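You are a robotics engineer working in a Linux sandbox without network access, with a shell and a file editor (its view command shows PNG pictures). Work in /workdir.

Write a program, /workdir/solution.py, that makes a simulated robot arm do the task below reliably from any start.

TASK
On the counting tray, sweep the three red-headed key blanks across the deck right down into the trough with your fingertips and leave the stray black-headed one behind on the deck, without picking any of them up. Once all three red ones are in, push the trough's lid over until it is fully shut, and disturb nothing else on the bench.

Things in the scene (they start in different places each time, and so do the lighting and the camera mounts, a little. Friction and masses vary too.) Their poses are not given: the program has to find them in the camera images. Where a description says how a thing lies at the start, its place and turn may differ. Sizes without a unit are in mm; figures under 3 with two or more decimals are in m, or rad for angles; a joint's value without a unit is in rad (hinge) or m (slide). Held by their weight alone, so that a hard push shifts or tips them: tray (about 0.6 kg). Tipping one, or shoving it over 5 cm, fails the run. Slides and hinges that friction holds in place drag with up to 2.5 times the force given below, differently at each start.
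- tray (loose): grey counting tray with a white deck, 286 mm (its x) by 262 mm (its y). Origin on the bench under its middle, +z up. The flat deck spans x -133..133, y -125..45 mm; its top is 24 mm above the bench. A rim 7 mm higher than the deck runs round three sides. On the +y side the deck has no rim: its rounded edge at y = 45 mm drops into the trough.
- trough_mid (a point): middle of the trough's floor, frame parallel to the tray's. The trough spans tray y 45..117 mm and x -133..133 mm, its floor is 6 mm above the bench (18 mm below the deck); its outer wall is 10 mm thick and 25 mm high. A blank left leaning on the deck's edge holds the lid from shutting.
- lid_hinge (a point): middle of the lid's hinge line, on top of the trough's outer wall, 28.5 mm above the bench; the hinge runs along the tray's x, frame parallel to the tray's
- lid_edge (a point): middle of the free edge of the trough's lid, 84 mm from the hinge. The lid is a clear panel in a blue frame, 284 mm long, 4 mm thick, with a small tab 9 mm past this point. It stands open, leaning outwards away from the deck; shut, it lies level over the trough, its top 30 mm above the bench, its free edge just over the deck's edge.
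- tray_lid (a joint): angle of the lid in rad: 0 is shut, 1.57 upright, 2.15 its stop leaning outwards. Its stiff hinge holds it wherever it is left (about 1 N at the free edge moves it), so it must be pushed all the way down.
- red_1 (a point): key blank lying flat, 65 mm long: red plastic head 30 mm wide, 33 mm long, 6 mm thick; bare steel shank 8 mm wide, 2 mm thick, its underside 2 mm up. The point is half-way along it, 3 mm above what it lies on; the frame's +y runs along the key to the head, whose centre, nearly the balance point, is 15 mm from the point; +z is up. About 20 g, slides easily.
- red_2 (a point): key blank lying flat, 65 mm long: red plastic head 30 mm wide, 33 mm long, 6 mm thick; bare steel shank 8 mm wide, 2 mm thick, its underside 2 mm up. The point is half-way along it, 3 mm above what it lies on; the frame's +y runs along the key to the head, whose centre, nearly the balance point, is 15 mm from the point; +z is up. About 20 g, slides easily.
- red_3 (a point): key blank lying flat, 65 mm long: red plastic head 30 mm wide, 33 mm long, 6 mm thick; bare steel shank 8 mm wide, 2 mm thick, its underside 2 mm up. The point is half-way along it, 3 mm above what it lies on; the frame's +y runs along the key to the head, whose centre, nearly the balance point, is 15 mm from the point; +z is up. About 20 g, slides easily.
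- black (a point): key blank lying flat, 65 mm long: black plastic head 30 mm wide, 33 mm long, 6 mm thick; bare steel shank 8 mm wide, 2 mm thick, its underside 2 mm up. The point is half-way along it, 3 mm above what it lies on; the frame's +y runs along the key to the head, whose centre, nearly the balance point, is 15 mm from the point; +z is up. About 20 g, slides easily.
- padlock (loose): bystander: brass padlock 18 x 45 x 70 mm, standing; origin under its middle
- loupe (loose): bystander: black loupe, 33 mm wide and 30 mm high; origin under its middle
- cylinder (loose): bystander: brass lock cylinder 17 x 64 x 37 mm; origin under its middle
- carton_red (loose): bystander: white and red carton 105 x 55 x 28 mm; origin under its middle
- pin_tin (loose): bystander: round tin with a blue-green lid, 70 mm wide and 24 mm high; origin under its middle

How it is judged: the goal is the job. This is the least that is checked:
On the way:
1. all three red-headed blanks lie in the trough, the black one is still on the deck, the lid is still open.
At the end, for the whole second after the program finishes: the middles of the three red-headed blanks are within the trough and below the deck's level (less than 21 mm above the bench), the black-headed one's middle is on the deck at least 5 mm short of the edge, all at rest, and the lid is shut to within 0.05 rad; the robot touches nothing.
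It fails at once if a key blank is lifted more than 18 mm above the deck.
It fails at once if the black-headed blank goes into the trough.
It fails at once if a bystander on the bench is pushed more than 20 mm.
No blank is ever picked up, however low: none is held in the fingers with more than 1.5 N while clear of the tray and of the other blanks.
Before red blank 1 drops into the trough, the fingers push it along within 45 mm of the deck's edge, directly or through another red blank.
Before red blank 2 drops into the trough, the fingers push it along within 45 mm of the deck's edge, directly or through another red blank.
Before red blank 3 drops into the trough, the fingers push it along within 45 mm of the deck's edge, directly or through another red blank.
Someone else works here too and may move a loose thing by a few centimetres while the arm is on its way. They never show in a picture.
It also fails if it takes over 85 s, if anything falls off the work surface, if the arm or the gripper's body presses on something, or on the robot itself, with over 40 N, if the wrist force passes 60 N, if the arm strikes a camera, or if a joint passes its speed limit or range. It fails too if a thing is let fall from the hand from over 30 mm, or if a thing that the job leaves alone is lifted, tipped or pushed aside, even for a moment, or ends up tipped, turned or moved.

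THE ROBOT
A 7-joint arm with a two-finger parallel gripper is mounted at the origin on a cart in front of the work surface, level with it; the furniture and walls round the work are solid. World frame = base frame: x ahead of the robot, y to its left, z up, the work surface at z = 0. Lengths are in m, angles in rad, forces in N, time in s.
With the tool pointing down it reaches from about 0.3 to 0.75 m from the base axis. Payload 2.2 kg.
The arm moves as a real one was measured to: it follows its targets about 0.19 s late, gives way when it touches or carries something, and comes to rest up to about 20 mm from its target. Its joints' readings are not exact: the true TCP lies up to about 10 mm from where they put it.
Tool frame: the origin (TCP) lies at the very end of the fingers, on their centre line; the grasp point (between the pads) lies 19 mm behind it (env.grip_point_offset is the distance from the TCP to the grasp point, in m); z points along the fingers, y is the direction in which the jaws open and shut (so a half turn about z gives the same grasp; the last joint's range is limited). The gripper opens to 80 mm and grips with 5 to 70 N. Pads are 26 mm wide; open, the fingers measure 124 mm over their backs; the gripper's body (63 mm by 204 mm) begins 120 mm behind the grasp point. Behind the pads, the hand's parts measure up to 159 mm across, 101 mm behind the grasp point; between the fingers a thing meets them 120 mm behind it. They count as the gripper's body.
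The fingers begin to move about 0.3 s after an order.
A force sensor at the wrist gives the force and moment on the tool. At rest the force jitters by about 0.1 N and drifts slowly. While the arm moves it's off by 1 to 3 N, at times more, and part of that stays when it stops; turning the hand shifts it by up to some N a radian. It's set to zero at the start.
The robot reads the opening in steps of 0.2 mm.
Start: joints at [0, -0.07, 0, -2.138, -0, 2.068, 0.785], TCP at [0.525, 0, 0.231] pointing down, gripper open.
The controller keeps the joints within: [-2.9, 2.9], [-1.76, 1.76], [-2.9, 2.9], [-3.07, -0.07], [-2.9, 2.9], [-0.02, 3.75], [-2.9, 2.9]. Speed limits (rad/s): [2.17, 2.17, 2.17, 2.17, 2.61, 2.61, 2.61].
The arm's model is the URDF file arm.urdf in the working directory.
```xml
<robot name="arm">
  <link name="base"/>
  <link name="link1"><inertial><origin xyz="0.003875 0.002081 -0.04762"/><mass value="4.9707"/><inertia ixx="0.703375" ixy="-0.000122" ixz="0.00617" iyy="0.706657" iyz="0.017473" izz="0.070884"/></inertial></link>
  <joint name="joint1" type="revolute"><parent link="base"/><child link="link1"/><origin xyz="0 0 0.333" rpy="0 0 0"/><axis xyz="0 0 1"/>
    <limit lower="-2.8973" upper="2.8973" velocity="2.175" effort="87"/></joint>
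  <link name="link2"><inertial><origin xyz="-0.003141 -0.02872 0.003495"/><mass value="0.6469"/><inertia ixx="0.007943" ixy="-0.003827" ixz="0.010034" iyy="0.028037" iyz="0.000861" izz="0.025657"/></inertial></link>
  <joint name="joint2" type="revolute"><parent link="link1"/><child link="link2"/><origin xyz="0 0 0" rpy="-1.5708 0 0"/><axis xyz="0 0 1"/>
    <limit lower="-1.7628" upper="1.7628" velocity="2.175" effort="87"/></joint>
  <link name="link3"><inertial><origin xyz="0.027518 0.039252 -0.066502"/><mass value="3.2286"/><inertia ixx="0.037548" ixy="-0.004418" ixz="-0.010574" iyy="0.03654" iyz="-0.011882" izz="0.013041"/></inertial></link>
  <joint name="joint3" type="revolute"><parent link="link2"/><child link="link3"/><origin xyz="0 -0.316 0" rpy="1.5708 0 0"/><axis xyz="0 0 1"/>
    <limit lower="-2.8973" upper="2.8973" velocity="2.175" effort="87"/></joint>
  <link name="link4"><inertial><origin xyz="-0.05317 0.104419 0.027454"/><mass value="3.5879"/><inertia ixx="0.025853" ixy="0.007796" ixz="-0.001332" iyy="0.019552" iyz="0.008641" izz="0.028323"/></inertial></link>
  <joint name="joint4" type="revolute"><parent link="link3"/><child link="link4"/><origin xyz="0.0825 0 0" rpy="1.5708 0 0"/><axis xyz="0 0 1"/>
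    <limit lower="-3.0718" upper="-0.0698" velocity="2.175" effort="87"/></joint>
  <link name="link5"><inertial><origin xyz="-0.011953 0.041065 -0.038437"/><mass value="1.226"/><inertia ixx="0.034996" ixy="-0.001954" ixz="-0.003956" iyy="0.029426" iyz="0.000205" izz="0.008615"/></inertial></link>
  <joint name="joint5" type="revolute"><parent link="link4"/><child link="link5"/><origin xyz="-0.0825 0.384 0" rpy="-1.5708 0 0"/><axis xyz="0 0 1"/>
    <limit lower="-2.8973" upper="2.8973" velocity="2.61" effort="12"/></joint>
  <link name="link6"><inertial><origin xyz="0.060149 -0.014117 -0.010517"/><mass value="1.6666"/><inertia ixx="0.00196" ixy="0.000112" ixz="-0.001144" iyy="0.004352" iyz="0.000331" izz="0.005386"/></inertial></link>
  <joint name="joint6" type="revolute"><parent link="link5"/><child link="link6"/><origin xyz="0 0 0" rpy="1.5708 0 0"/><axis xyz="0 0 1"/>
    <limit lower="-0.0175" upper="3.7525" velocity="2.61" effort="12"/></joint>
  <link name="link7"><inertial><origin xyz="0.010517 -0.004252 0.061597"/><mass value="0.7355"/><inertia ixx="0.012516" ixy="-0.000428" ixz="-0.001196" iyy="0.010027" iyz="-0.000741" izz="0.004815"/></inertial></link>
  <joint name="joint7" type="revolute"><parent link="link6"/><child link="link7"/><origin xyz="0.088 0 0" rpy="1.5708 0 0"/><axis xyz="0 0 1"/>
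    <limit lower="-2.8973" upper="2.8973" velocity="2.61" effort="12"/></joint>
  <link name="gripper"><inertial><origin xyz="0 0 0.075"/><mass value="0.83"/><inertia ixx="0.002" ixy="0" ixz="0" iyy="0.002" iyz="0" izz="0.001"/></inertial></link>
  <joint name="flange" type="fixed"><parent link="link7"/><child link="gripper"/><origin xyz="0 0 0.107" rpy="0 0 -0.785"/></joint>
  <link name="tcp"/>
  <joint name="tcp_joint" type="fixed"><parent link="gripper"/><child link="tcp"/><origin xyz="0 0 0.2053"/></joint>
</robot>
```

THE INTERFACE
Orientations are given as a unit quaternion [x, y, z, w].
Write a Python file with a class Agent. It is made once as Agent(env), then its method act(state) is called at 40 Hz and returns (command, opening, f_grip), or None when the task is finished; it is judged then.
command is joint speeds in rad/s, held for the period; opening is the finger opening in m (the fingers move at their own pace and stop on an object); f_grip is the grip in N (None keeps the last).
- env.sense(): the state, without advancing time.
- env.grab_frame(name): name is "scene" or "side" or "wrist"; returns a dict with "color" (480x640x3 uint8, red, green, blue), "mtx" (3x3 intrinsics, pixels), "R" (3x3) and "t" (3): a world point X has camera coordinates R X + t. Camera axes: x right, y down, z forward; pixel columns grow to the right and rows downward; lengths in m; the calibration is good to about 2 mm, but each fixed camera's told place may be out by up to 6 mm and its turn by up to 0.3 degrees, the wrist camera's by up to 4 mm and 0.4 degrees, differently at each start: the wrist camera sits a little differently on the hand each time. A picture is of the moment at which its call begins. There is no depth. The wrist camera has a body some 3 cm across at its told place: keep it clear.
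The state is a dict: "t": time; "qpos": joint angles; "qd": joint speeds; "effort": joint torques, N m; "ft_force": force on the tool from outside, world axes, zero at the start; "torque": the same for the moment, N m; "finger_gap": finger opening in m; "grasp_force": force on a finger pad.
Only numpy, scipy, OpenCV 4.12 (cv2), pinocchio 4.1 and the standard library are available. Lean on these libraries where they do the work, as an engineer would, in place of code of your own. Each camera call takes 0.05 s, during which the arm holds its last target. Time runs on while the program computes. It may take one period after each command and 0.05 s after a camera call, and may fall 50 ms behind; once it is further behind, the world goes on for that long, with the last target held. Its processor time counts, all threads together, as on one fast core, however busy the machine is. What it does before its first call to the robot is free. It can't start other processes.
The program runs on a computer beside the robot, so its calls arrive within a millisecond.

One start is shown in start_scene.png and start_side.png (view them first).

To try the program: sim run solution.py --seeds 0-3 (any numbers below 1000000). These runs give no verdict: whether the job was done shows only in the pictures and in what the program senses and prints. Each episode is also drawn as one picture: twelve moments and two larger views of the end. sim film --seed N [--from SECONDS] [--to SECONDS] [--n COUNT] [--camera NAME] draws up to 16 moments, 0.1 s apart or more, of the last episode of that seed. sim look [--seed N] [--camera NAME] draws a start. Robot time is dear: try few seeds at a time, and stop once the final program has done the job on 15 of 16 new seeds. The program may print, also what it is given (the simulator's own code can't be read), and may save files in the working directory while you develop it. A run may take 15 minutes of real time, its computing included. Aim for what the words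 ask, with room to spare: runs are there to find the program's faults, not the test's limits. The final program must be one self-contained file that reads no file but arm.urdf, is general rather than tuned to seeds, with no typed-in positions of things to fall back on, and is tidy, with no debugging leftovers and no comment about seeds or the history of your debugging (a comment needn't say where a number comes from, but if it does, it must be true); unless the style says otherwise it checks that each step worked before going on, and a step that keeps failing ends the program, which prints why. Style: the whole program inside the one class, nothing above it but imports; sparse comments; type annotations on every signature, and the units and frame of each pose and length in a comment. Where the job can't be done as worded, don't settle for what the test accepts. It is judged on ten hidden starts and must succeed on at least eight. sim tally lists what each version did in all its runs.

View /workdir/start_scene.png

View /workdir/start_side.png

```bash
cd /workdir; ls -la; sim --help; sim run --help; sim look --help; nproc; python3 -V
```

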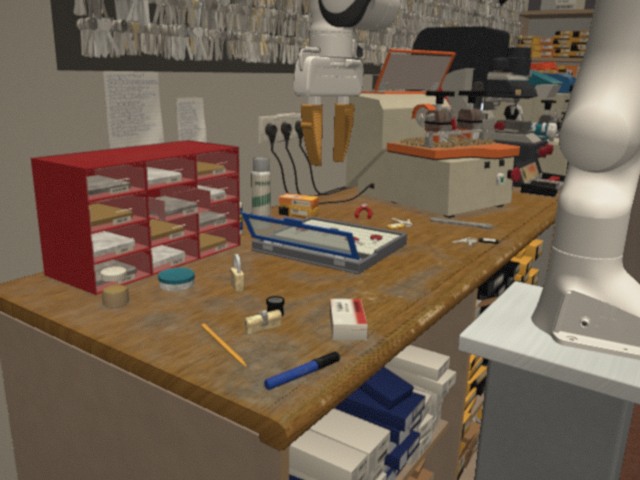

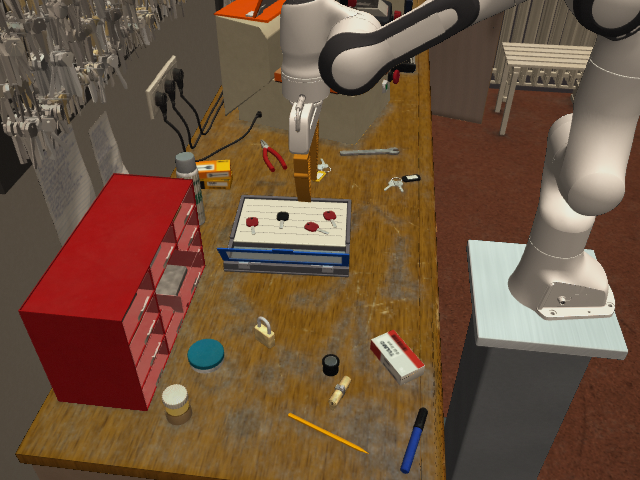

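```text
total 912
drwxr-xr-x  3 agent agent   4096 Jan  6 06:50 .
drwxr-xr-x 23 root  root    4096 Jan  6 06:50 ..
-rw-r--r--  1 agent agent   3568 Jan  1  1970 arm.urdf
drwxr-xr-x  2 agent agent   4096 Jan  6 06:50 pics
-rw-r--r--  1 agent agent 468342 Jan  1  1970 start_scene.png
-rw-r--r--  1 agent agent 446054 Jan  1  1970 start_side.png
usage: sim [-h] {run,look,film,tally} ...

positional arguments:
  {run,look,film,tally}

options:
  -h, --help            show this help message and exit
usage: sim run [-h] [--seeds SEEDS] [--film] program

positional arguments:
  program

options:
  -h, --help     show this help message and exit
  --seeds SEEDS
  --film
usage: sim look [-h] [--seed SEED] [--camera CAMERA]

options:
  -h, --help       show this help message and exit
  --seed SEED
  --camera CAMERA
4
Python 3.13.15
```

```bash
cd /workdir; for s in 0 1 2 3 4 5; do sim look --seed $s --camera wrist; sim look --seed $s --camera side; done; ls pics; sim film --help
```

```text
picture: /workdir/pics/look_1.png
picture: /workdir/pics/look_2.png
picture: /workdir/pics/look_3.png
picture: /workdir/pics/look_4.png
picture: /workdir/pics/look_5.png
picture: /workdir/pics/look_6.png
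picture: /workdir/pics/look_7.png
picture: /workdir/pics/look_8.png
picture: /workdir/pics/look_9.png
picture: /workdir/pics/look_10.png
picture: /workdir/pics/look_11.png
picture: /workdir/pics/look_12.png
look_1.png
look_10.png
look_11.png
look_12.png
look_2.png
look_3.png
look_4.png
look_5.png
look_6.png
look_7.png
look_8.png
look_9.png
usage: sim film [-h] [--seed SEED] [--from START] [--to STOP] [--n N]
                [--camera CAMERA]

options:
  -h, --help       show this help message and exit
  --seed SEED
  --from START
  --to STOP
  --n N
  --camera CAMERA
```

```bash
cd /workdir; python3 -c "
import cv2,numpy as np
for n,o in (('w',1),('s',2)):
  im=[cv2.imread(f'pics/look_{o+2*i}.png') for i in range(6)]
  print(im[0].shape)
  cv2.imwrite(f'/tmp/{n}.png',np.vstack([np.hstack(im[:3]),np.hstack(im[3:])]))
"
```

View /tmp/w.png

View /tmp/s.png

```text
(480, 640, 3)
(480, 640, 3)
```

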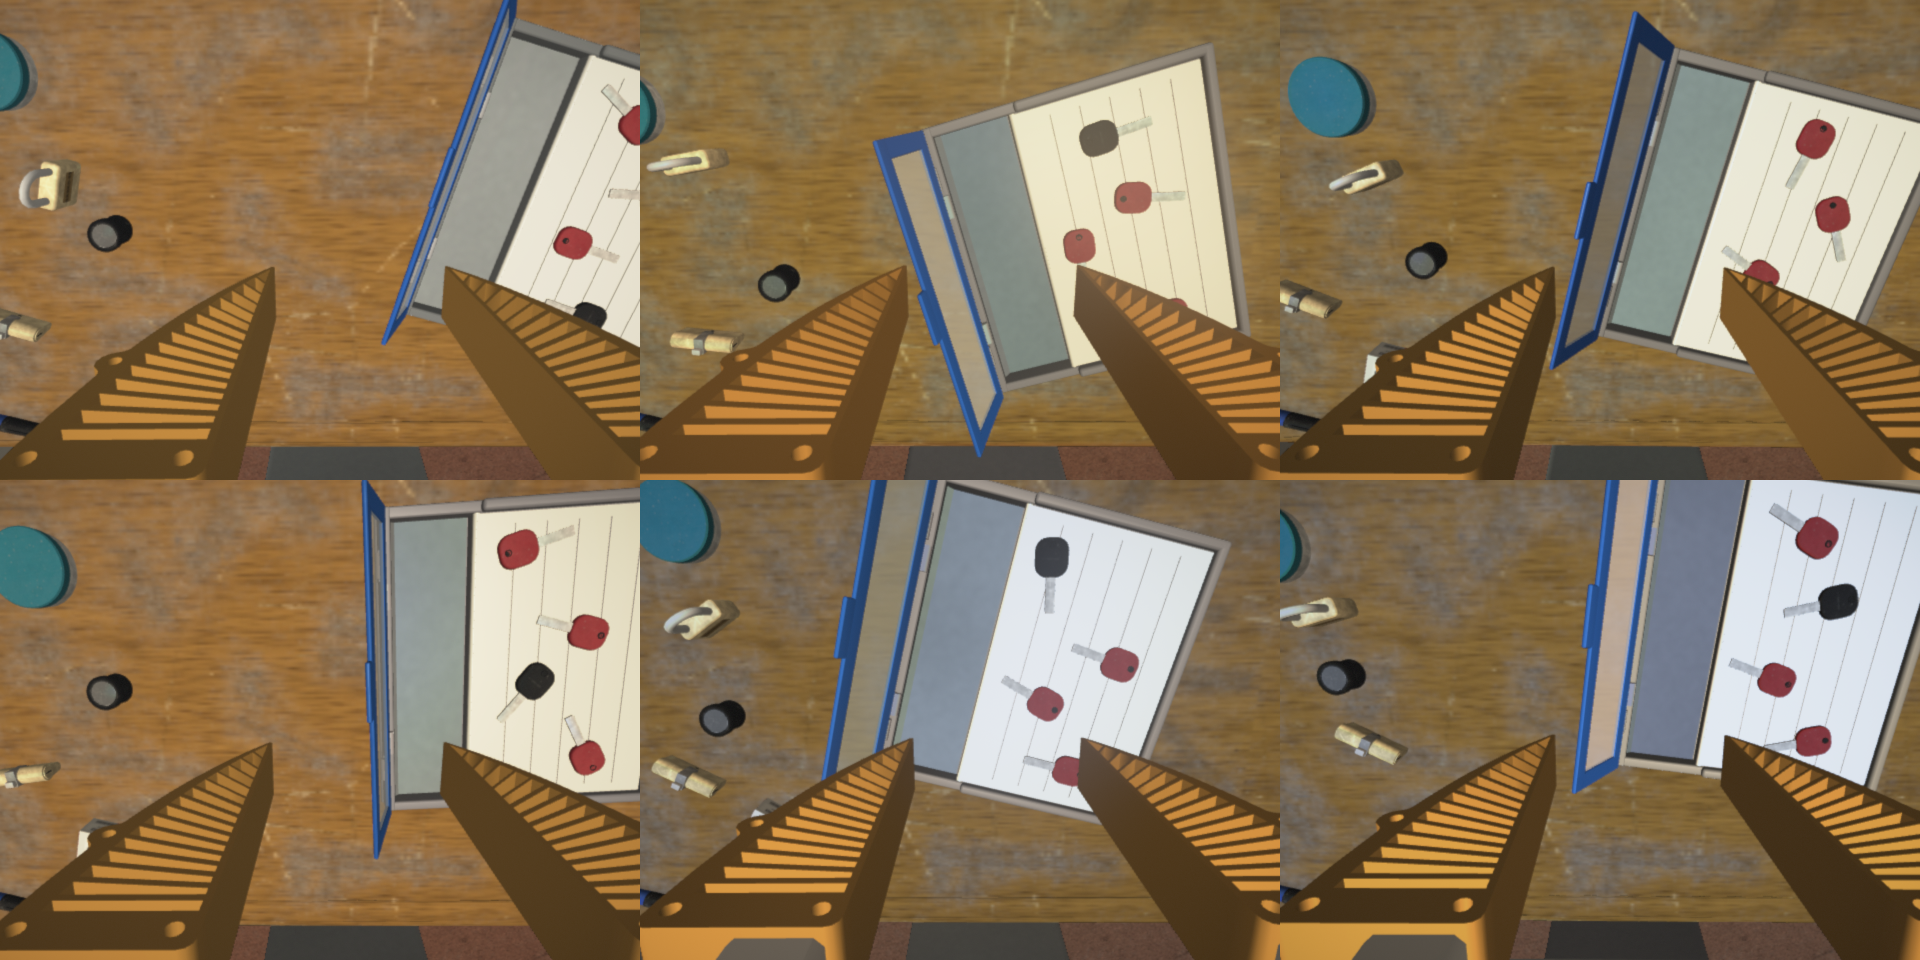

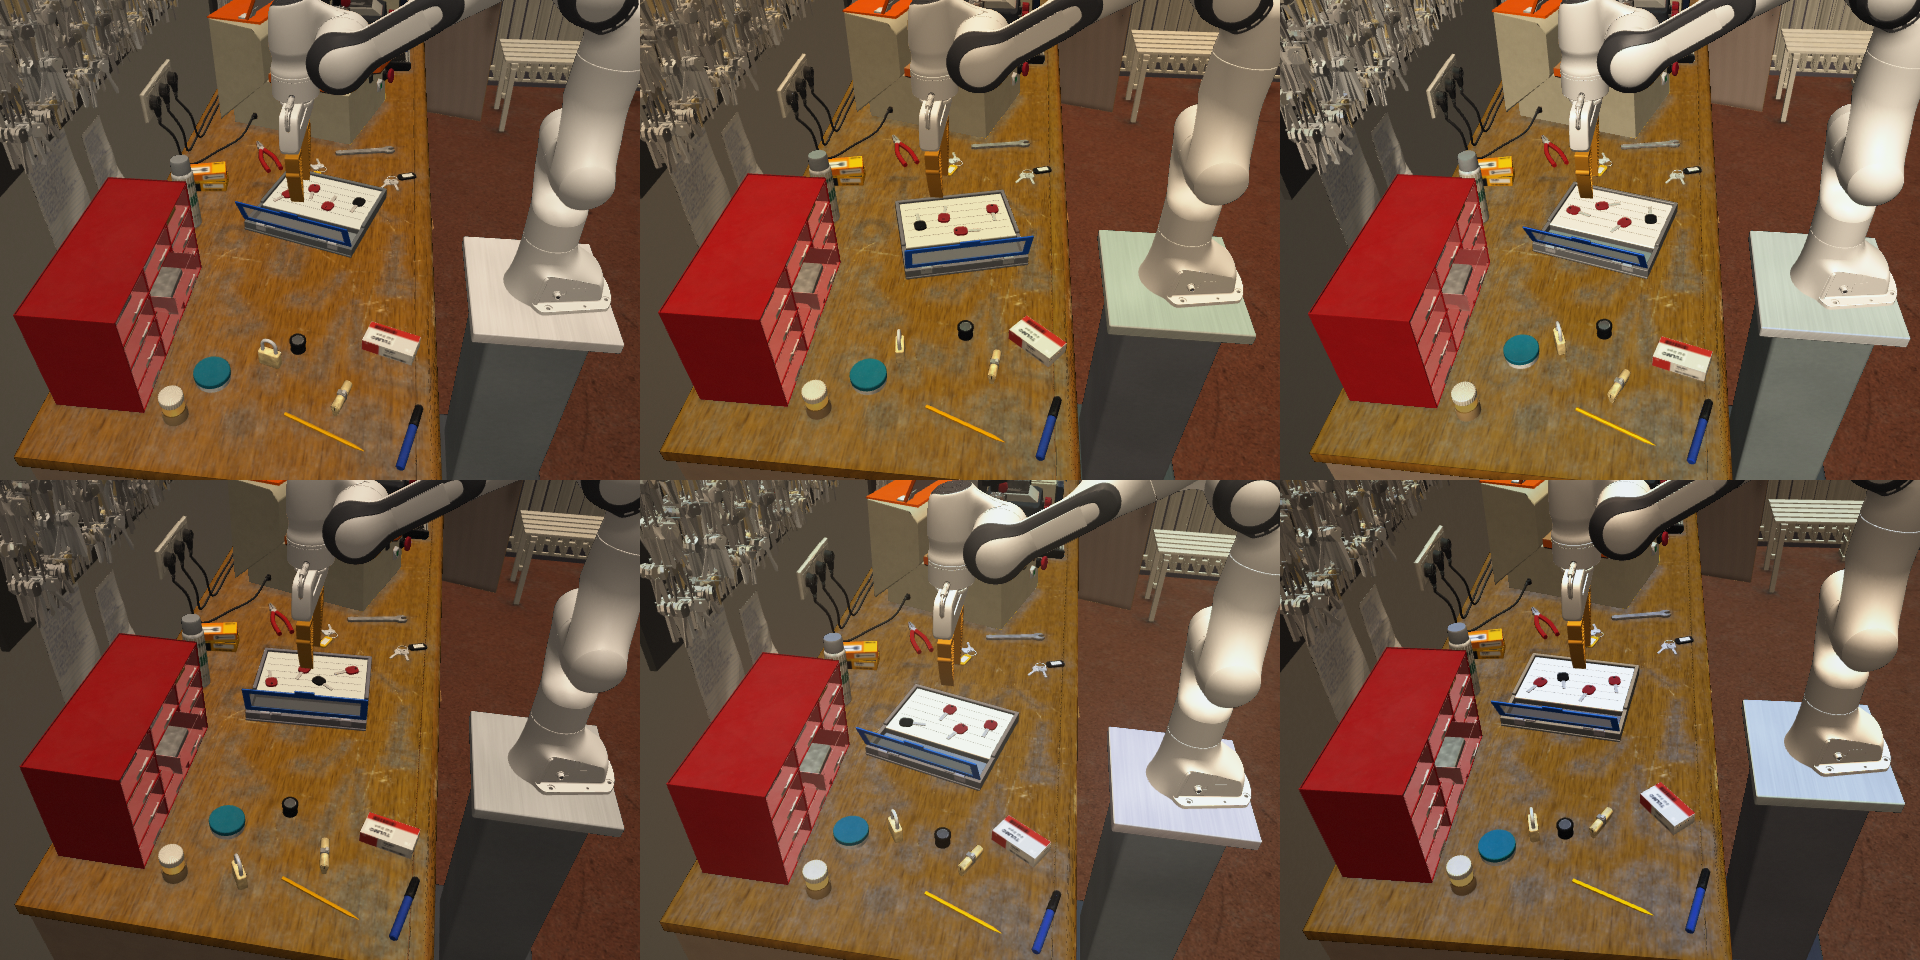

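```bash
mkdir -p /workdir/dev; cd /workdir; cat > dev/probe.py <<'E'
import numpy as np, pinocchio as pin, pickle
class Agent:
    def __init__(s, env):
        s.env=env; s.m=pin.buildModelFromUrdf('arm.urdf'); s.d=s.m.createData(); s.f=s.m.getFrameId('tcp')
        s.g=s.run(); s.log=[]; s.fr=[]; s.op=0.08; s.qt=None
    def fk(s,q):
        pin.framesForwardKinematics(s.m,s.d,q); return s.d.oMf[s.f].copy()
    def ik(s,T,q):
        q=q.copy()
        for _ in range(3):
            C=s.fk(q); e=np.r_[T.translation-C.translation,pin.log3(T.rotation@C.rotation.T)]
            J=pin.computeFrameJacobian(s.m,s.d,q,s.f,pin.LOCAL_WORLD_ALIGNED); q+=np.linalg.pinv(J)@e
        return q
    def act(s,st):
        s.st=st
        if s.qt is None: s.qt=np.array(st['qpos']).copy()
        try: v=next(s.g)
        except StopIteration:
            pickle.dump((s.log,s.fr),open('dev/probe.pkl','wb')); return None
        s.log.append((dict(st),s.qt.copy())); s.qt=s.qt+v*0.025
        return v,s.op,20
    def wait(s,T):
        for _ in range(int(T*40)): yield np.zeros(7)
    def move(s,p,yaw,T):
        A=s.fk(s.qt); B=pin.SE3(pin.rpy.rpyToMatrix(np.pi,0,yaw),np.array(p,float)); n=int(T*40)
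        w=pin.log3(B.rotation@A.rotation.T)
        for i in range(1,n+1):
            u=i/n;u=u*u*(3-2*u)
            yield (s.ik(pin.SE3(pin.exp3(w*u)@A.rotation,A.translation+(B.translation-A.translation)*u),s.qt)-s.qt)*40
    def grab(s,names=('wrist',)):
        for n in names: 
            st=s.env.sense(); s.fr.append((n,dict(st),s.env.grab_frame(n)))
    def run(s):
        s.grab(('wrist','side','scene')); yield from s.wait(.5)
        s.op=0; yield from s.move([.45,-.12,.25],0,1.5); yield from s.wait(1); s.grab(('wrist','side','scene'))
        yield from s.move([.45,-.12,.12],0,1.5); yield from s.wait(1); s.grab(('wrist','side','scene'))
        yield from s.move([.45,-.17,.06],0,1.5); yield from s.wait(1); s.grab(('wrist','side','scene'))
        yield from s.move([.45,-.05,.06],0,3); yield from s.wait(1); s.grab()
        yield from s.move([.45,-.17,.06],0,2); yield from s.wait(1); s.grab()
        s.op=.016
        yield from s.move([.5,-.17,.06],np.pi/2,2); yield from s.wait(1); s.grab(('wrist','side','scene'))
        yield from s.move([.5,-.05,.06],np.pi/2,3); yield from s.wait(1); s.grab()
        yield from s.move([.5,-.17,.2],np.pi/2,2); yield from s.wait(1); s.grab()
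E
sim run dev/probe.py --seeds 3
cat > dev/an.py <<'E'
import pickle,numpy as np,pinocchio as pin,cv2
np.set_printoptions(precision=4,suppress=True,linewidth=200)
m=pin.buildModelFromUrdf('arm.urdf');d=m.createData();f=m.getFrameId('tcp')
def fk(q):
    pin.framesForwardKinematics(m,d,np.array(q));return d.oMf[f].copy()
log,fr=pickle.load(open('dev/probe.pkl','rb'))
ims=[]
for n,st,F in fr:
    if n=='wrist':
        C=pin.SE3(np.array(F['R']),np.array(F['t'])).inverse();X=fk(st['qpos']).inverse()*C
        print(st['t'],X.translation,pin.log3(X.rotation),st['finger_gap']);ims.append(F['color'][...,::-1])
for n,st,F in fr[:3]: print(n,F['mtx'],-F['R'].T@F['t'],F['R'])
cv2.imwrite('/tmp/w.png',np.vstack([np.hstack(ims[i:i+3]) for i in (0,3,6)]))
for st,qt in log[::10]:
    print(round(st['t'],3),fk(qt).translation*1e3,((fk(st['qpos']).translation-fk(qt).translation)*1e3).round(1),((st['qpos']-qt)*1e3).round(1),np.round(st['ft_force'],1))
E
python3 dev/an.py
```

View /tmp/w.png

```text
seed 3: ran (27.25 s)
  peaks (forces smoothed over 0.04 s; joint_speed as a share of its limit): {'wrist_N': 0.64, 'joint_speed': 0.44}
seed 3 drawn, picture: /workdir/pics/film_1_3.png
1 run
0.0 [ 0.0708 -0.0162 -0.1858] [-0.1884 -0.1886  1.5633] 0.080522
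3.15 [ 0.0708 -0.0162 -0.1858] [-0.1884 -0.1886  1.5633] 0.0004890000000000001
5.8 [ 0.0708 -0.0162 -0.1857] [-0.1884 -0.1886  1.5633] 0.0004890000000000001
8.45 [ 0.0708 -0.0162 -0.1858] [-0.1884 -0.1886  1.5634] 0.0004890000000000001
12.6 [ 0.0708 -0.0162 -0.1857] [-0.1884 -0.1886  1.5633] 0.0004890000000000001
15.65 [ 0.0708 -0.0162 -0.1857] [-0.1884 -0.1886  1.5633] 0.0004890000000000001
18.7 [ 0.0708 -0.0162 -0.1858] [-0.1884 -0.1886  1.5634] 0.015974000000000002
22.85 [ 0.0708 -0.0162 -0.1857] [-0.1884 -0.1886  1.5633] 0.015974000000000002
25.9 [ 0.0708 -0.0162 -0.1857] [-0.1884 -0.1887  1.5633] 0.015974000000000002
wrist [[409.0427   0.     321.298 ]
 [  0.     409.0427 236.2608]
 [  0.       0.       1.    ]] [0.5964 0.0162 0.4131] [[-0.0008 -1.     -0.    ]
 [-0.9698  0.0008  0.2441]
 [-0.2441  0.0002 -0.9698]]
side [[609.0378   0.     317.5355]
 [  0.     609.0378 241.5798]
 [  0.       0.       1.    ]] [0.3551 1.0316 0.9581] [[-0.9869 -0.1601  0.0206]
 [-0.1207  0.6472 -0.7527]
 [ 0.1072 -0.7453 -0.6581]]
scene [[572.6019   0.     323.2583]
 [  0.     572.6019 234.9168]
 [  0.       0.       1.    ]] [-0.1181  1.0236  0.4241] [[-0.8451 -0.5341  0.022 ]
 [-0.1619  0.2166 -0.9627]
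 [ 0.5095 -0.8172 -0.2695]]
0.0 [524.3499   0.0223 227.7731] [0. 0. 0.] [0. 0. 0. 0. 0. 0. 0.] [0. 0. 0.]
0.4 [524.3499   0.0223 227.7731] [-0. -0. -0.] [-0.  0. -0. -0. -0. -0. -0.] [-0.1 -0.1 -0. ]
0.65 [524.3499   0.0223 227.7731] [-0. -0. -0.] [-0.  -0.  -0.  -0.1 -0.   0.  -0. ] [-0.2  0.  -0.1]
0.9 [518.8425  -8.8682 229.4196] [ 5.5  8.8 -1.6] [ 7.9 17.9  8.8 16.5  0.9  1.  16.3] [-0.   0.5 -0. ]
1.15 [505.074  -31.0946 233.5357] [17.2 22.1 -6.7] [22.9 57.6 20.  48.7  4.9  4.8 50. ] [-0.   0.9 -0.6]
1.4 [487.1749 -59.9888 238.8866] [23.9 25.  -9. ] [25.4 75.  24.6 59.  13.3 12.4 57.6] [ 0.4 -0.3 -0.5]
1.65 [469.2759 -88.8831 244.2375] [25.1 23.3 -7.9] [23.8 68.  25.  49.4 19.8 21.3 54.8] [-0.9 -0.1  0.5]
1.9 [ 455.5074 -111.1095  248.3536] [21.  17.4 -6.4] [18.6 52.7 19.5 34.8 19.5 22.2 44.8] [ 0.  -1.  -1.3]
2.15 [ 450. -120.  250.] [13.7  7.3 -4.2] [ 8.7 33.1  7.2 20.  15.5 19.7 24.9] [-0.7 -0.3  0.3]
2.4 [ 450. -120.  250.] [ 9.8  3.  -3.1] [ 4.  22.3  1.1 11.8 13.4 18.6 15. ] [-0.2  0.1  0.4]
2.65 [ 450. -120.  250.] [ 9.4  3.  -3.5] [ 4.  22.1  1.2 10.8 13.3 18.6 14.8] [ 0.1 -0.  -0.4]
2.9 [ 450. -120.  250.] [ 9.4  3.  -3.5] [ 4.1 22.1  1.1 10.8 13.3 18.6 14.8] [ 0.1  0.  -0.2]
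3.15 [ 450. -120.  250.] [ 9.4  3.  -3.5] [ 4.  22.1  1.2 10.8 13.4 18.6 14.8] [ 0.1 -0.1 -0.3]
3.55 [ 450.     -120.      240.3704] [8.7 3.2 5.3] [ 4.1 14.1  2.1 26.6 12.9 -6.8 15.3] [-0.1  0.4  0.4]
3.8 [ 450.     -120.      216.2963] [ 1.9  5.3 19.6] [  4.1  -9.4   4.5  44.9  11.4 -63.5  17.1] [0.3 0.7 0.1]
4.05 [ 450. -120.  185.] [-0.3  6.1 26.5] [  3.8 -31.3   6.8  42.3   7.9 -81.6  20.1] [-0.2 -0.5  0.7]
4.3 [ 450.     -120.      153.7037] [-0.7  5.2 24.7] [  3.  -36.4   7.1  33.8   2.  -79.   22.4] [ 0.7 -0.2  0.2]
4.55 [ 450.     -120.      129.6296] [-1.2  4.1 18.2] [  2.1 -30.8   7.   22.6  -4.5 -63.4  24.5] [-0.1  1.  -0. ]
4.8 [ 450. -120.  120.] [-1.6  3.1  6.6] [  1.7 -10.4   6.6  11.3  -7.8 -33.8  24.8] [-0.1 -0.  -1.7]
5.05 [ 450. -120.  120.] [-1.6  2.6  0.2] [  1.7   3.4   6.4   8.1  -7.9 -18.7  24.2] [ 0.  -0.1 -0.6]
5.3 [ 450. -120.  120.] [-1.4  2.6  0.3] [  1.7   3.4   6.3   8.1  -7.8 -18.   24.1] [-0.1 -0.1 -0.4]
5.55 [ 450. -120.  120.] [-1.4  2.6  0.3] [  1.6   3.4   6.4   8.1  -7.8 -18.   24.1] [ 0.  -0.2 -0.3]
5.8 [ 450. -120.  120.] [-1.3  2.6  0.3] [  1.7   3.4   6.3   8.1  -7.8 -18.   24.1] [ 0.  -0.  -0.3]
6.2 [ 450.     -123.7037  115.5556] [-1.2  5.9  4.8] [  5.   -7.9  10.1   8.7  -9.6 -29.1  32.1] [-0.1 -0.2  0. ]
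6.45 [ 450.     -132.963   104.4444] [-1.  10.4 11.9] [ 12.8 -28.   11.5   6.5 -15.2 -43.4  44.4] [ 0.1 -0.1  0.1]
6.7 [ 450. -145.   90.] [-1.5 11.6 14.1] [ 15.8 -37.3  11.2   2.1 -25.  -47.3  53. ] [-0.3  0.9 -0.3]
6.95 [ 450.     -157.037    75.5556] [-2.5 10.5 13.1] [ 15.3 -38.6   9.3  -2.9 -33.8 -43.6  56.4] [-0.1  0.4 -0.6]
7.2 [ 450.     -166.2963   64.4444] [-3.8  9.   9.5] [ 13.3 -33.6   6.1  -8.7 -33.4 -33.   51.2] [-0.1 -0.3 -0.5]
7.45 [ 450. -170.   60.] [-5.3  5.5  3.4] [  8.5 -19.6   2.6 -11.4 -28.3 -17.4  39.2] [-0.1  0.1 -0.2]
7.7 [ 450. -170.   60.] [-5.3  3.5  0.2] [  6.  -10.    1.4  -9.4 -25.4 -10.9  33. ] [-0.  -0.1 -0.2]
7.95 [ 450. -170.   60.] [-4.7  3.3  0.7] [  6.  -10.    1.4  -8.2 -25.4 -10.9  32.9] [-0.2 -0.  -0.1]
8.2 [ 450. -170.   60.] [-4.7  3.3  0.6] [  6.1 -10.    1.5  -8.3 -25.4 -11.   32.9] [ 0.1  0.  -0.3]
8.45 [ 450. -170.   60.] [-4.7  3.3  0.7] [  6.1  -9.9   1.4  -8.2 -25.4 -10.9  32.9] [-0.  -0.  -0.3]
8.85 [ 450.     -167.6389   60.    ] [-4.7  0.9  0.7] [  3.5  -7.9  -0.5  -5.5 -24.4 -11.7  27.6] [ 0.  -0.2 -0.2]
9.1 [ 450.     -161.1111   60.    ] [-4.7 -5.6  0.7] [ -3.8  -2.2  -6.    2.1 -21.8 -13.8  13. ] [ 0.1  0.  -0.2]
9.35 [ 450.   -151.25   60.  ] [ -3.6 -12.4   0.7] [ -9.5   6.  -12.7  12.9 -18.2 -16.7  -9.2] [-0.5 -0.3 -0.1]
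9.6 [ 450.     -138.8889   60.    ] [ -1.3 -15.   -0.1] [-11.   15.6 -15.   23.7 -14.2 -20.  -25.8] [-0.2 -0.5  0.3]
9.85 [ 450.     -124.8611   60.    ] [ -0.2 -15.8  -2.4] [-11.4  25.6 -16.1  30.2 -10.  -20.9 -31. ] [ 0.2 -0.7  0.1]
10.1 [ 450. -110.   60.] [  1.  -16.2  -4.4] [-11.7  33.6 -16.9  34.4  -6.5 -19.3 -34.1] [ 0.3  0.2 -0.4]
10.35 [450.     -95.1389  60.    ] [  1.4 -15.7  -4.6] [-11.3  34.  -17.2  34.3  -3.7 -19.1 -35.5] [-0.5 -0.2 -0.4]
10.6 [450.     -81.1111  60.    ] [  1.5 -14.5  -4.4] [-10.6  31.9 -16.8  32.2  -1.5 -18.9 -35.2] [-0.1 -0.5 -0.3]
10.85 [450.   -68.75  60.  ] [  1.6 -12.8  -4.3] [ -9.1  30.3 -15.8  30.   -0.1 -18.4 -33.3] [ 0.5  0.4 -0.7]
11.1 [450.     -58.8889  60.    ] [  1.6 -10.7  -4.2] [ -7.1  28.7 -14.1  28.2   0.8 -18.  -29.8] [ 0.1  0.  -0.3]
11.35 [450.     -52.3611  60.    ] [ 1.5 -8.2 -4.3] [ -4.5  27.4 -11.6  26.3   1.3 -17.5 -24.7] [-0.   0.2 -0.1]
11.6 [450. -50.  60.] [ 1.5 -5.1 -4.2] [ -1.2  26.   -8.6  24.8   1.4 -17.2 -18.2] [-0.1 -0.2 -0.4]
11.85 [450. -50.  60.] [ 1.4 -3.9 -4.2] [  0.2  25.4  -7.2  24.    1.5 -17.  -15.3] [-0.1 -0.2 -0.4]
12.1 [450. -50.  60.] [ 1.4 -3.9 -4.2] [  0.2  25.4  -7.2  24.    1.4 -17.  -15.3] [-0.3 -0.3 -0.1]
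12.35 [450. -50.  60.] [ 1.4 -3.9 -4.2] [  0.1  25.4  -7.2  23.9   1.4 -17.  -15.3] [-0.  -0.1 -0.3]
12.6 [450. -50.  60.] [ 1.4 -3.9 -4.2] [  0.1  25.4  -7.3  24.    1.4 -17.1 -15.2] [-0.1 -0.2 -0.1]
12.9 [450.     -55.1563  60.    ] [ 1.4  1.3 -4.2] [  5.8  23.8  -1.7  22.    1.1 -16.5  -3.7] [ 0.  -0.  -0.4]
13.15 [450.   -68.75  60.  ] [ 1.5 13.4 -4.1] [ 19.1  19.2  11.5  16.   -0.1 -14.3  26.8] [ 0.4  0.2 -0.4]
13.4 [450.     -87.9688  60.    ] [ 0.  18.9 -4. ] [ 24.8  10.8  16.9   5.2  -2.4 -10.6  53.3] [-0.6 -0.2  0.5]
13.65 [ 450. -110.   60.] [-2.8 19.9 -3.5] [24.8 -1.1 17.3 -9.4 -6.5 -5.7 58.9] [ 0.5 -0.  -0.8]
13.9 [ 450.     -132.0313   60.    ] [-3.4 19.7 -0.8] [ 23.9 -15.6  16.1 -21.1 -12.   -0.9  60.5] [-0.  -0.4 -0.7]
14.15 [ 450.   -151.25   60.  ] [-3.5 17.2  1.3] [ 21.  -24.8  13.  -28.2 -18.2   4.2  58. ] [-1.2 -0.4  0.2]
14.4 [ 450.     -164.8437   60.    ] [-3.2 12.2  1. ] [ 16.  -21.9   8.7 -26.5 -23.3   8.3  50.9] [-0.1 -0.2 -0.1]
14.65 [ 450. -170.   60.] [-2.6  5.1  0.5] [  8.8 -14.4   3.4 -19.1 -25.4  10.   38.8] [ 0.1 -0.8 -0.2]
14.9 [ 450. -170.   60.] [-2.   2.   0.2] [  5.6  -9.8   1.3 -14.3 -25.3  10.   32.8] [-0.2 -0.2 -0.4]
15.15 [ 450. -170.   60.] [-2.   2.   0.1] [  5.6  -9.6   1.4 -14.1 -25.3   9.9  32.6] [-0.   0.  -0.1]
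15.4 [ 450. -170.   60.] [-2.   2.   0.1] [  5.6  -9.6   1.3 -14.1 -25.3  10.   32.6] [-0.2 -0.  -0.2]
15.65 [ 450. -170.   60.] [-2.   1.9  0.1] [  5.5  -9.6   1.3 -14.1 -25.3   9.9  32.6] [ 0.1 -0.  -0.2]
15.95 [ 452.1484 -170.       60.    ] [-4.   1.9  0.2] [  8.4 -14.4  -3.1 -20.5 -26.3  11.8  88.2] [ 0.   0.  -0.2]
16.2 [ 457.8125 -170.       60.    ] [-7.   0.8  0.7] [ 16.9 -22.7 -15.6 -31.3 -27.4  16.9 166.3] [-0.2  0.2 -0.2]
16.45 [ 465.8203 -170.       60.    ] [-8.7 -1.1  0.9] [ 30.4 -27.7 -33.2 -39.6 -26.1  24.1 219.9] [-0.7  0.4 -0.4]
16.7 [ 475. -170.   60.] [-8.4 -1.1  0.9] [ 37.7 -29.5 -39.5 -44.9 -23.5  32.8 247.8] [-1.3 -0.9  1.1]
16.95 [ 484.1797 -170.       60.    ] [-7.8 -1.4  0.6] [ 39.8 -28.7 -41.3 -46.3 -20.5  37.6 246.5] [-1.7  1.3  0.5]
17.2 [ 492.1875 -170.       60.    ] [-6.7 -1.3  0.6] [ 39.  -26.4 -39.9 -43.4 -15.9  37.  216.5] [-1.1  0.6 -0.6]
17.45 [ 497.8516 -170.       60.    ] [-4.5 -0.9  0.5] [ 35.  -21.5 -34.5 -36.8 -11.6  35.2 158.6] [-1.9 -0.2 -1.2]
17.7 [ 500. -170.   60.] [-1.4 -0.6  0.2] [ 27.4 -13.8 -25.2 -26.4  -9.7  32.   73.9] [-0.9  0.4  0.3]
17.95 [ 500. -170.   60.] [ 0.3 -0.5 -0.2] [ 23.2  -9.1 -20.2 -20.2  -9.7  30.2  28.1] [-2.3  0.  -0.2]
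18.2 [ 500. -170.   60.] [ 0.4 -0.4 -0.2] [ 23.1  -8.8 -19.8 -19.9  -9.7  30.1  23.3] [-2.1 -0.2 -0. ]
18.45 [ 500. -170.   60.] [ 0.4 -0.3 -0.2] [ 23.1  -8.8 -19.7 -19.9  -9.7  30.   22.8] [-2.1 -0.  -0.3]
18.7 [ 500. -170.   60.] [ 0.4 -0.4 -0.2] [ 23.1  -8.8 -19.8 -19.9  -9.7  30.1  22.8] [-2.1 -0.1 -0.2]
19.1 [ 500.     -167.6389   60.    ] [ 0.4 -2.5 -0.3] [ 20.3  -7.  -20.9 -17.3  -9.1  29.1  18.1] [-2.1 -0.3 -0.2]
19.35 [ 500.     -161.1111   60.    ] [ 1.1 -6.6 -0.3] [ 12.8  -2.  -20.6 -10.   -7.4  26.4   5.1] [-2.5 -0.6 -0. ]
19.6 [ 500.   -151.25   60.  ] [  2.7 -10.9  -0.5] [  1.3   5.2 -16.9   0.3  -5.   22.5 -14.6] [-2.  -0.4 -0. ]
19.85 [ 500.     -138.8889   60.    ] [  4.8 -14.8  -0.8] [-10.   13.6 -12.9  11.8  -1.9  18.2 -29.5] [-1.5 -0.8 -0.4]
20.1 [ 500.     -124.8611   60.    ] [  5.8 -15.3  -2.7] [-11.5  22.2 -13.   19.5   1.2  14.3 -33.9] [-2.  -0.8 -1. ]
20.35 [ 500. -110.   60.] [  6.5 -15.   -4.9] [-11.5  30.4 -13.5  25.8   4.4  10.6 -36.4] [-2.5  0.2 -0.8]
20.6 [500.     -95.1389  60.    ] [  6.7 -14.4  -5.8] [-11.4  33.7 -13.8  28.5   7.4   7.5 -38. ] [-2.1 -0.1  0.1]
20.85 [500.     -81.1111  60.    ] [  6.5 -12.9  -5.3] [-10.3  31.8 -13.5  27.6  10.    4.9 -38.1] [-1.9 -0.5  0.2]
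21.1 [500.   -68.75  60.  ] [  6.1 -11.   -5.1] [ -8.8  29.9 -12.8  26.   12.2   3.  -36.9] [-2.5 -0.   0.2]
21.35 [500.     -58.8889  60.    ] [ 5.8 -8.7 -5. ] [ -6.6  28.5 -11.5  24.5  13.9   1.8 -34.1] [-2.3  0.3 -0.7]
21.6 [500.     -52.3611  60.    ] [ 5.5 -6.  -4.9] [ -3.7  27.2  -9.8  23.2  15.1   1.  -29.8] [-2.6  0.1  0.3]
21.85 [500. -50.  60.] [ 5.4 -2.8 -4.8] [ -0.1  26.   -7.5  21.8  15.5   0.8 -23.9] [-1.7 -0.1  0. ]
22.1 [500. -50.  60.] [ 5.3 -1.6 -4.8] [  1.3  25.4  -6.6  21.1  15.4   0.8 -21.3] [-2.1 -0.2 -0.2]
22.35 [500. -50.  60.] [ 5.3 -1.6 -4.8] [  1.3  25.4  -6.7  21.1  15.4   0.8 -21.3] [-2.1 -0.1 -0.1]
22.6 [500. -50.  60.] [ 5.3 -1.6 -4.8] [  1.3  25.4  -6.6  21.1  15.4   0.8 -21.3] [-2.1 -0.2 -0.1]
22.85 [500. -50.  60.] [ 5.3 -1.6 -4.8] [  1.3  25.4  -6.7  21.1  15.4   0.8 -21.2] [-2. -0. -0.]
23.15 [500.     -55.1562  66.0156] [  5.5   3.5 -10.4] [  7.4  36.3  -2.6  17.1  13.9  16.4 -10. ] [-1.8 -0.2 -0.5]
23.4 [500.    -68.75   81.875] [  8.3  15.  -19.5] [19.9 51.6  8.1  4.4 11.  55.7 18.9] [-1.4 -0.1 -0.3]
23.65 [500.     -87.9688 104.2969] [  6.3  19.9 -25.3] [ 23.9  50.6  13.9 -16.1   8.8  77.7  43.7] [-1.5  0.3 -0.1]
23.9 [ 500. -110.  130.] [  5.7  20.1 -26.2] [ 22.8  42.6  15.6 -28.4   8.5  82.8  47.3] [-1.4  1.2  0.4]
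24.15 [ 500.     -132.0312  155.7031] [  5.6  19.6 -25.4] [ 21.2  32.9  15.6 -36.3   9.5  81.6  45.8] [-2.6 -0.1 -0.2]
24.4 [ 500.    -151.25   178.125] [  5.6  17.4 -22.3] [ 18.2  22.5  13.4 -38.9  10.8  74.4  40.3] [-2.7 -0.   0. ]
24.65 [ 500.     -164.8438  193.9844] [  5.7  13.1 -16.9] [ 13.6  14.2   9.3 -33.1  11.7  61.   31.9] [-1.3 -0.4  0.4]
24.9 [ 500. -170.  200.] [ 6.1  6.9 -9.3] [  7.9   9.7   3.6 -17.3  12.1  41.3  20.6] [-1.8 -0.2  0.3]
25.15 [ 500. -170.  200.] [ 6.5  4.1 -5.8] [ 5.4  9.1  1.2 -8.3 12.1 31.8 15.6] [-1.8  0.3 -0.1]
25.4 [ 500. -170.  200.] [ 6.4  4.1 -5.8] [ 5.5  9.2  1.2 -8.4 12.1 31.3 15.4] [-2.1  0.1 -0.2]
25.65 [ 500. -170.  200.] [ 6.4  4.1 -5.8] [ 5.5  9.2  1.2 -8.3 12.  31.3 15.5] [-2.1  0.1 -0.2]
```

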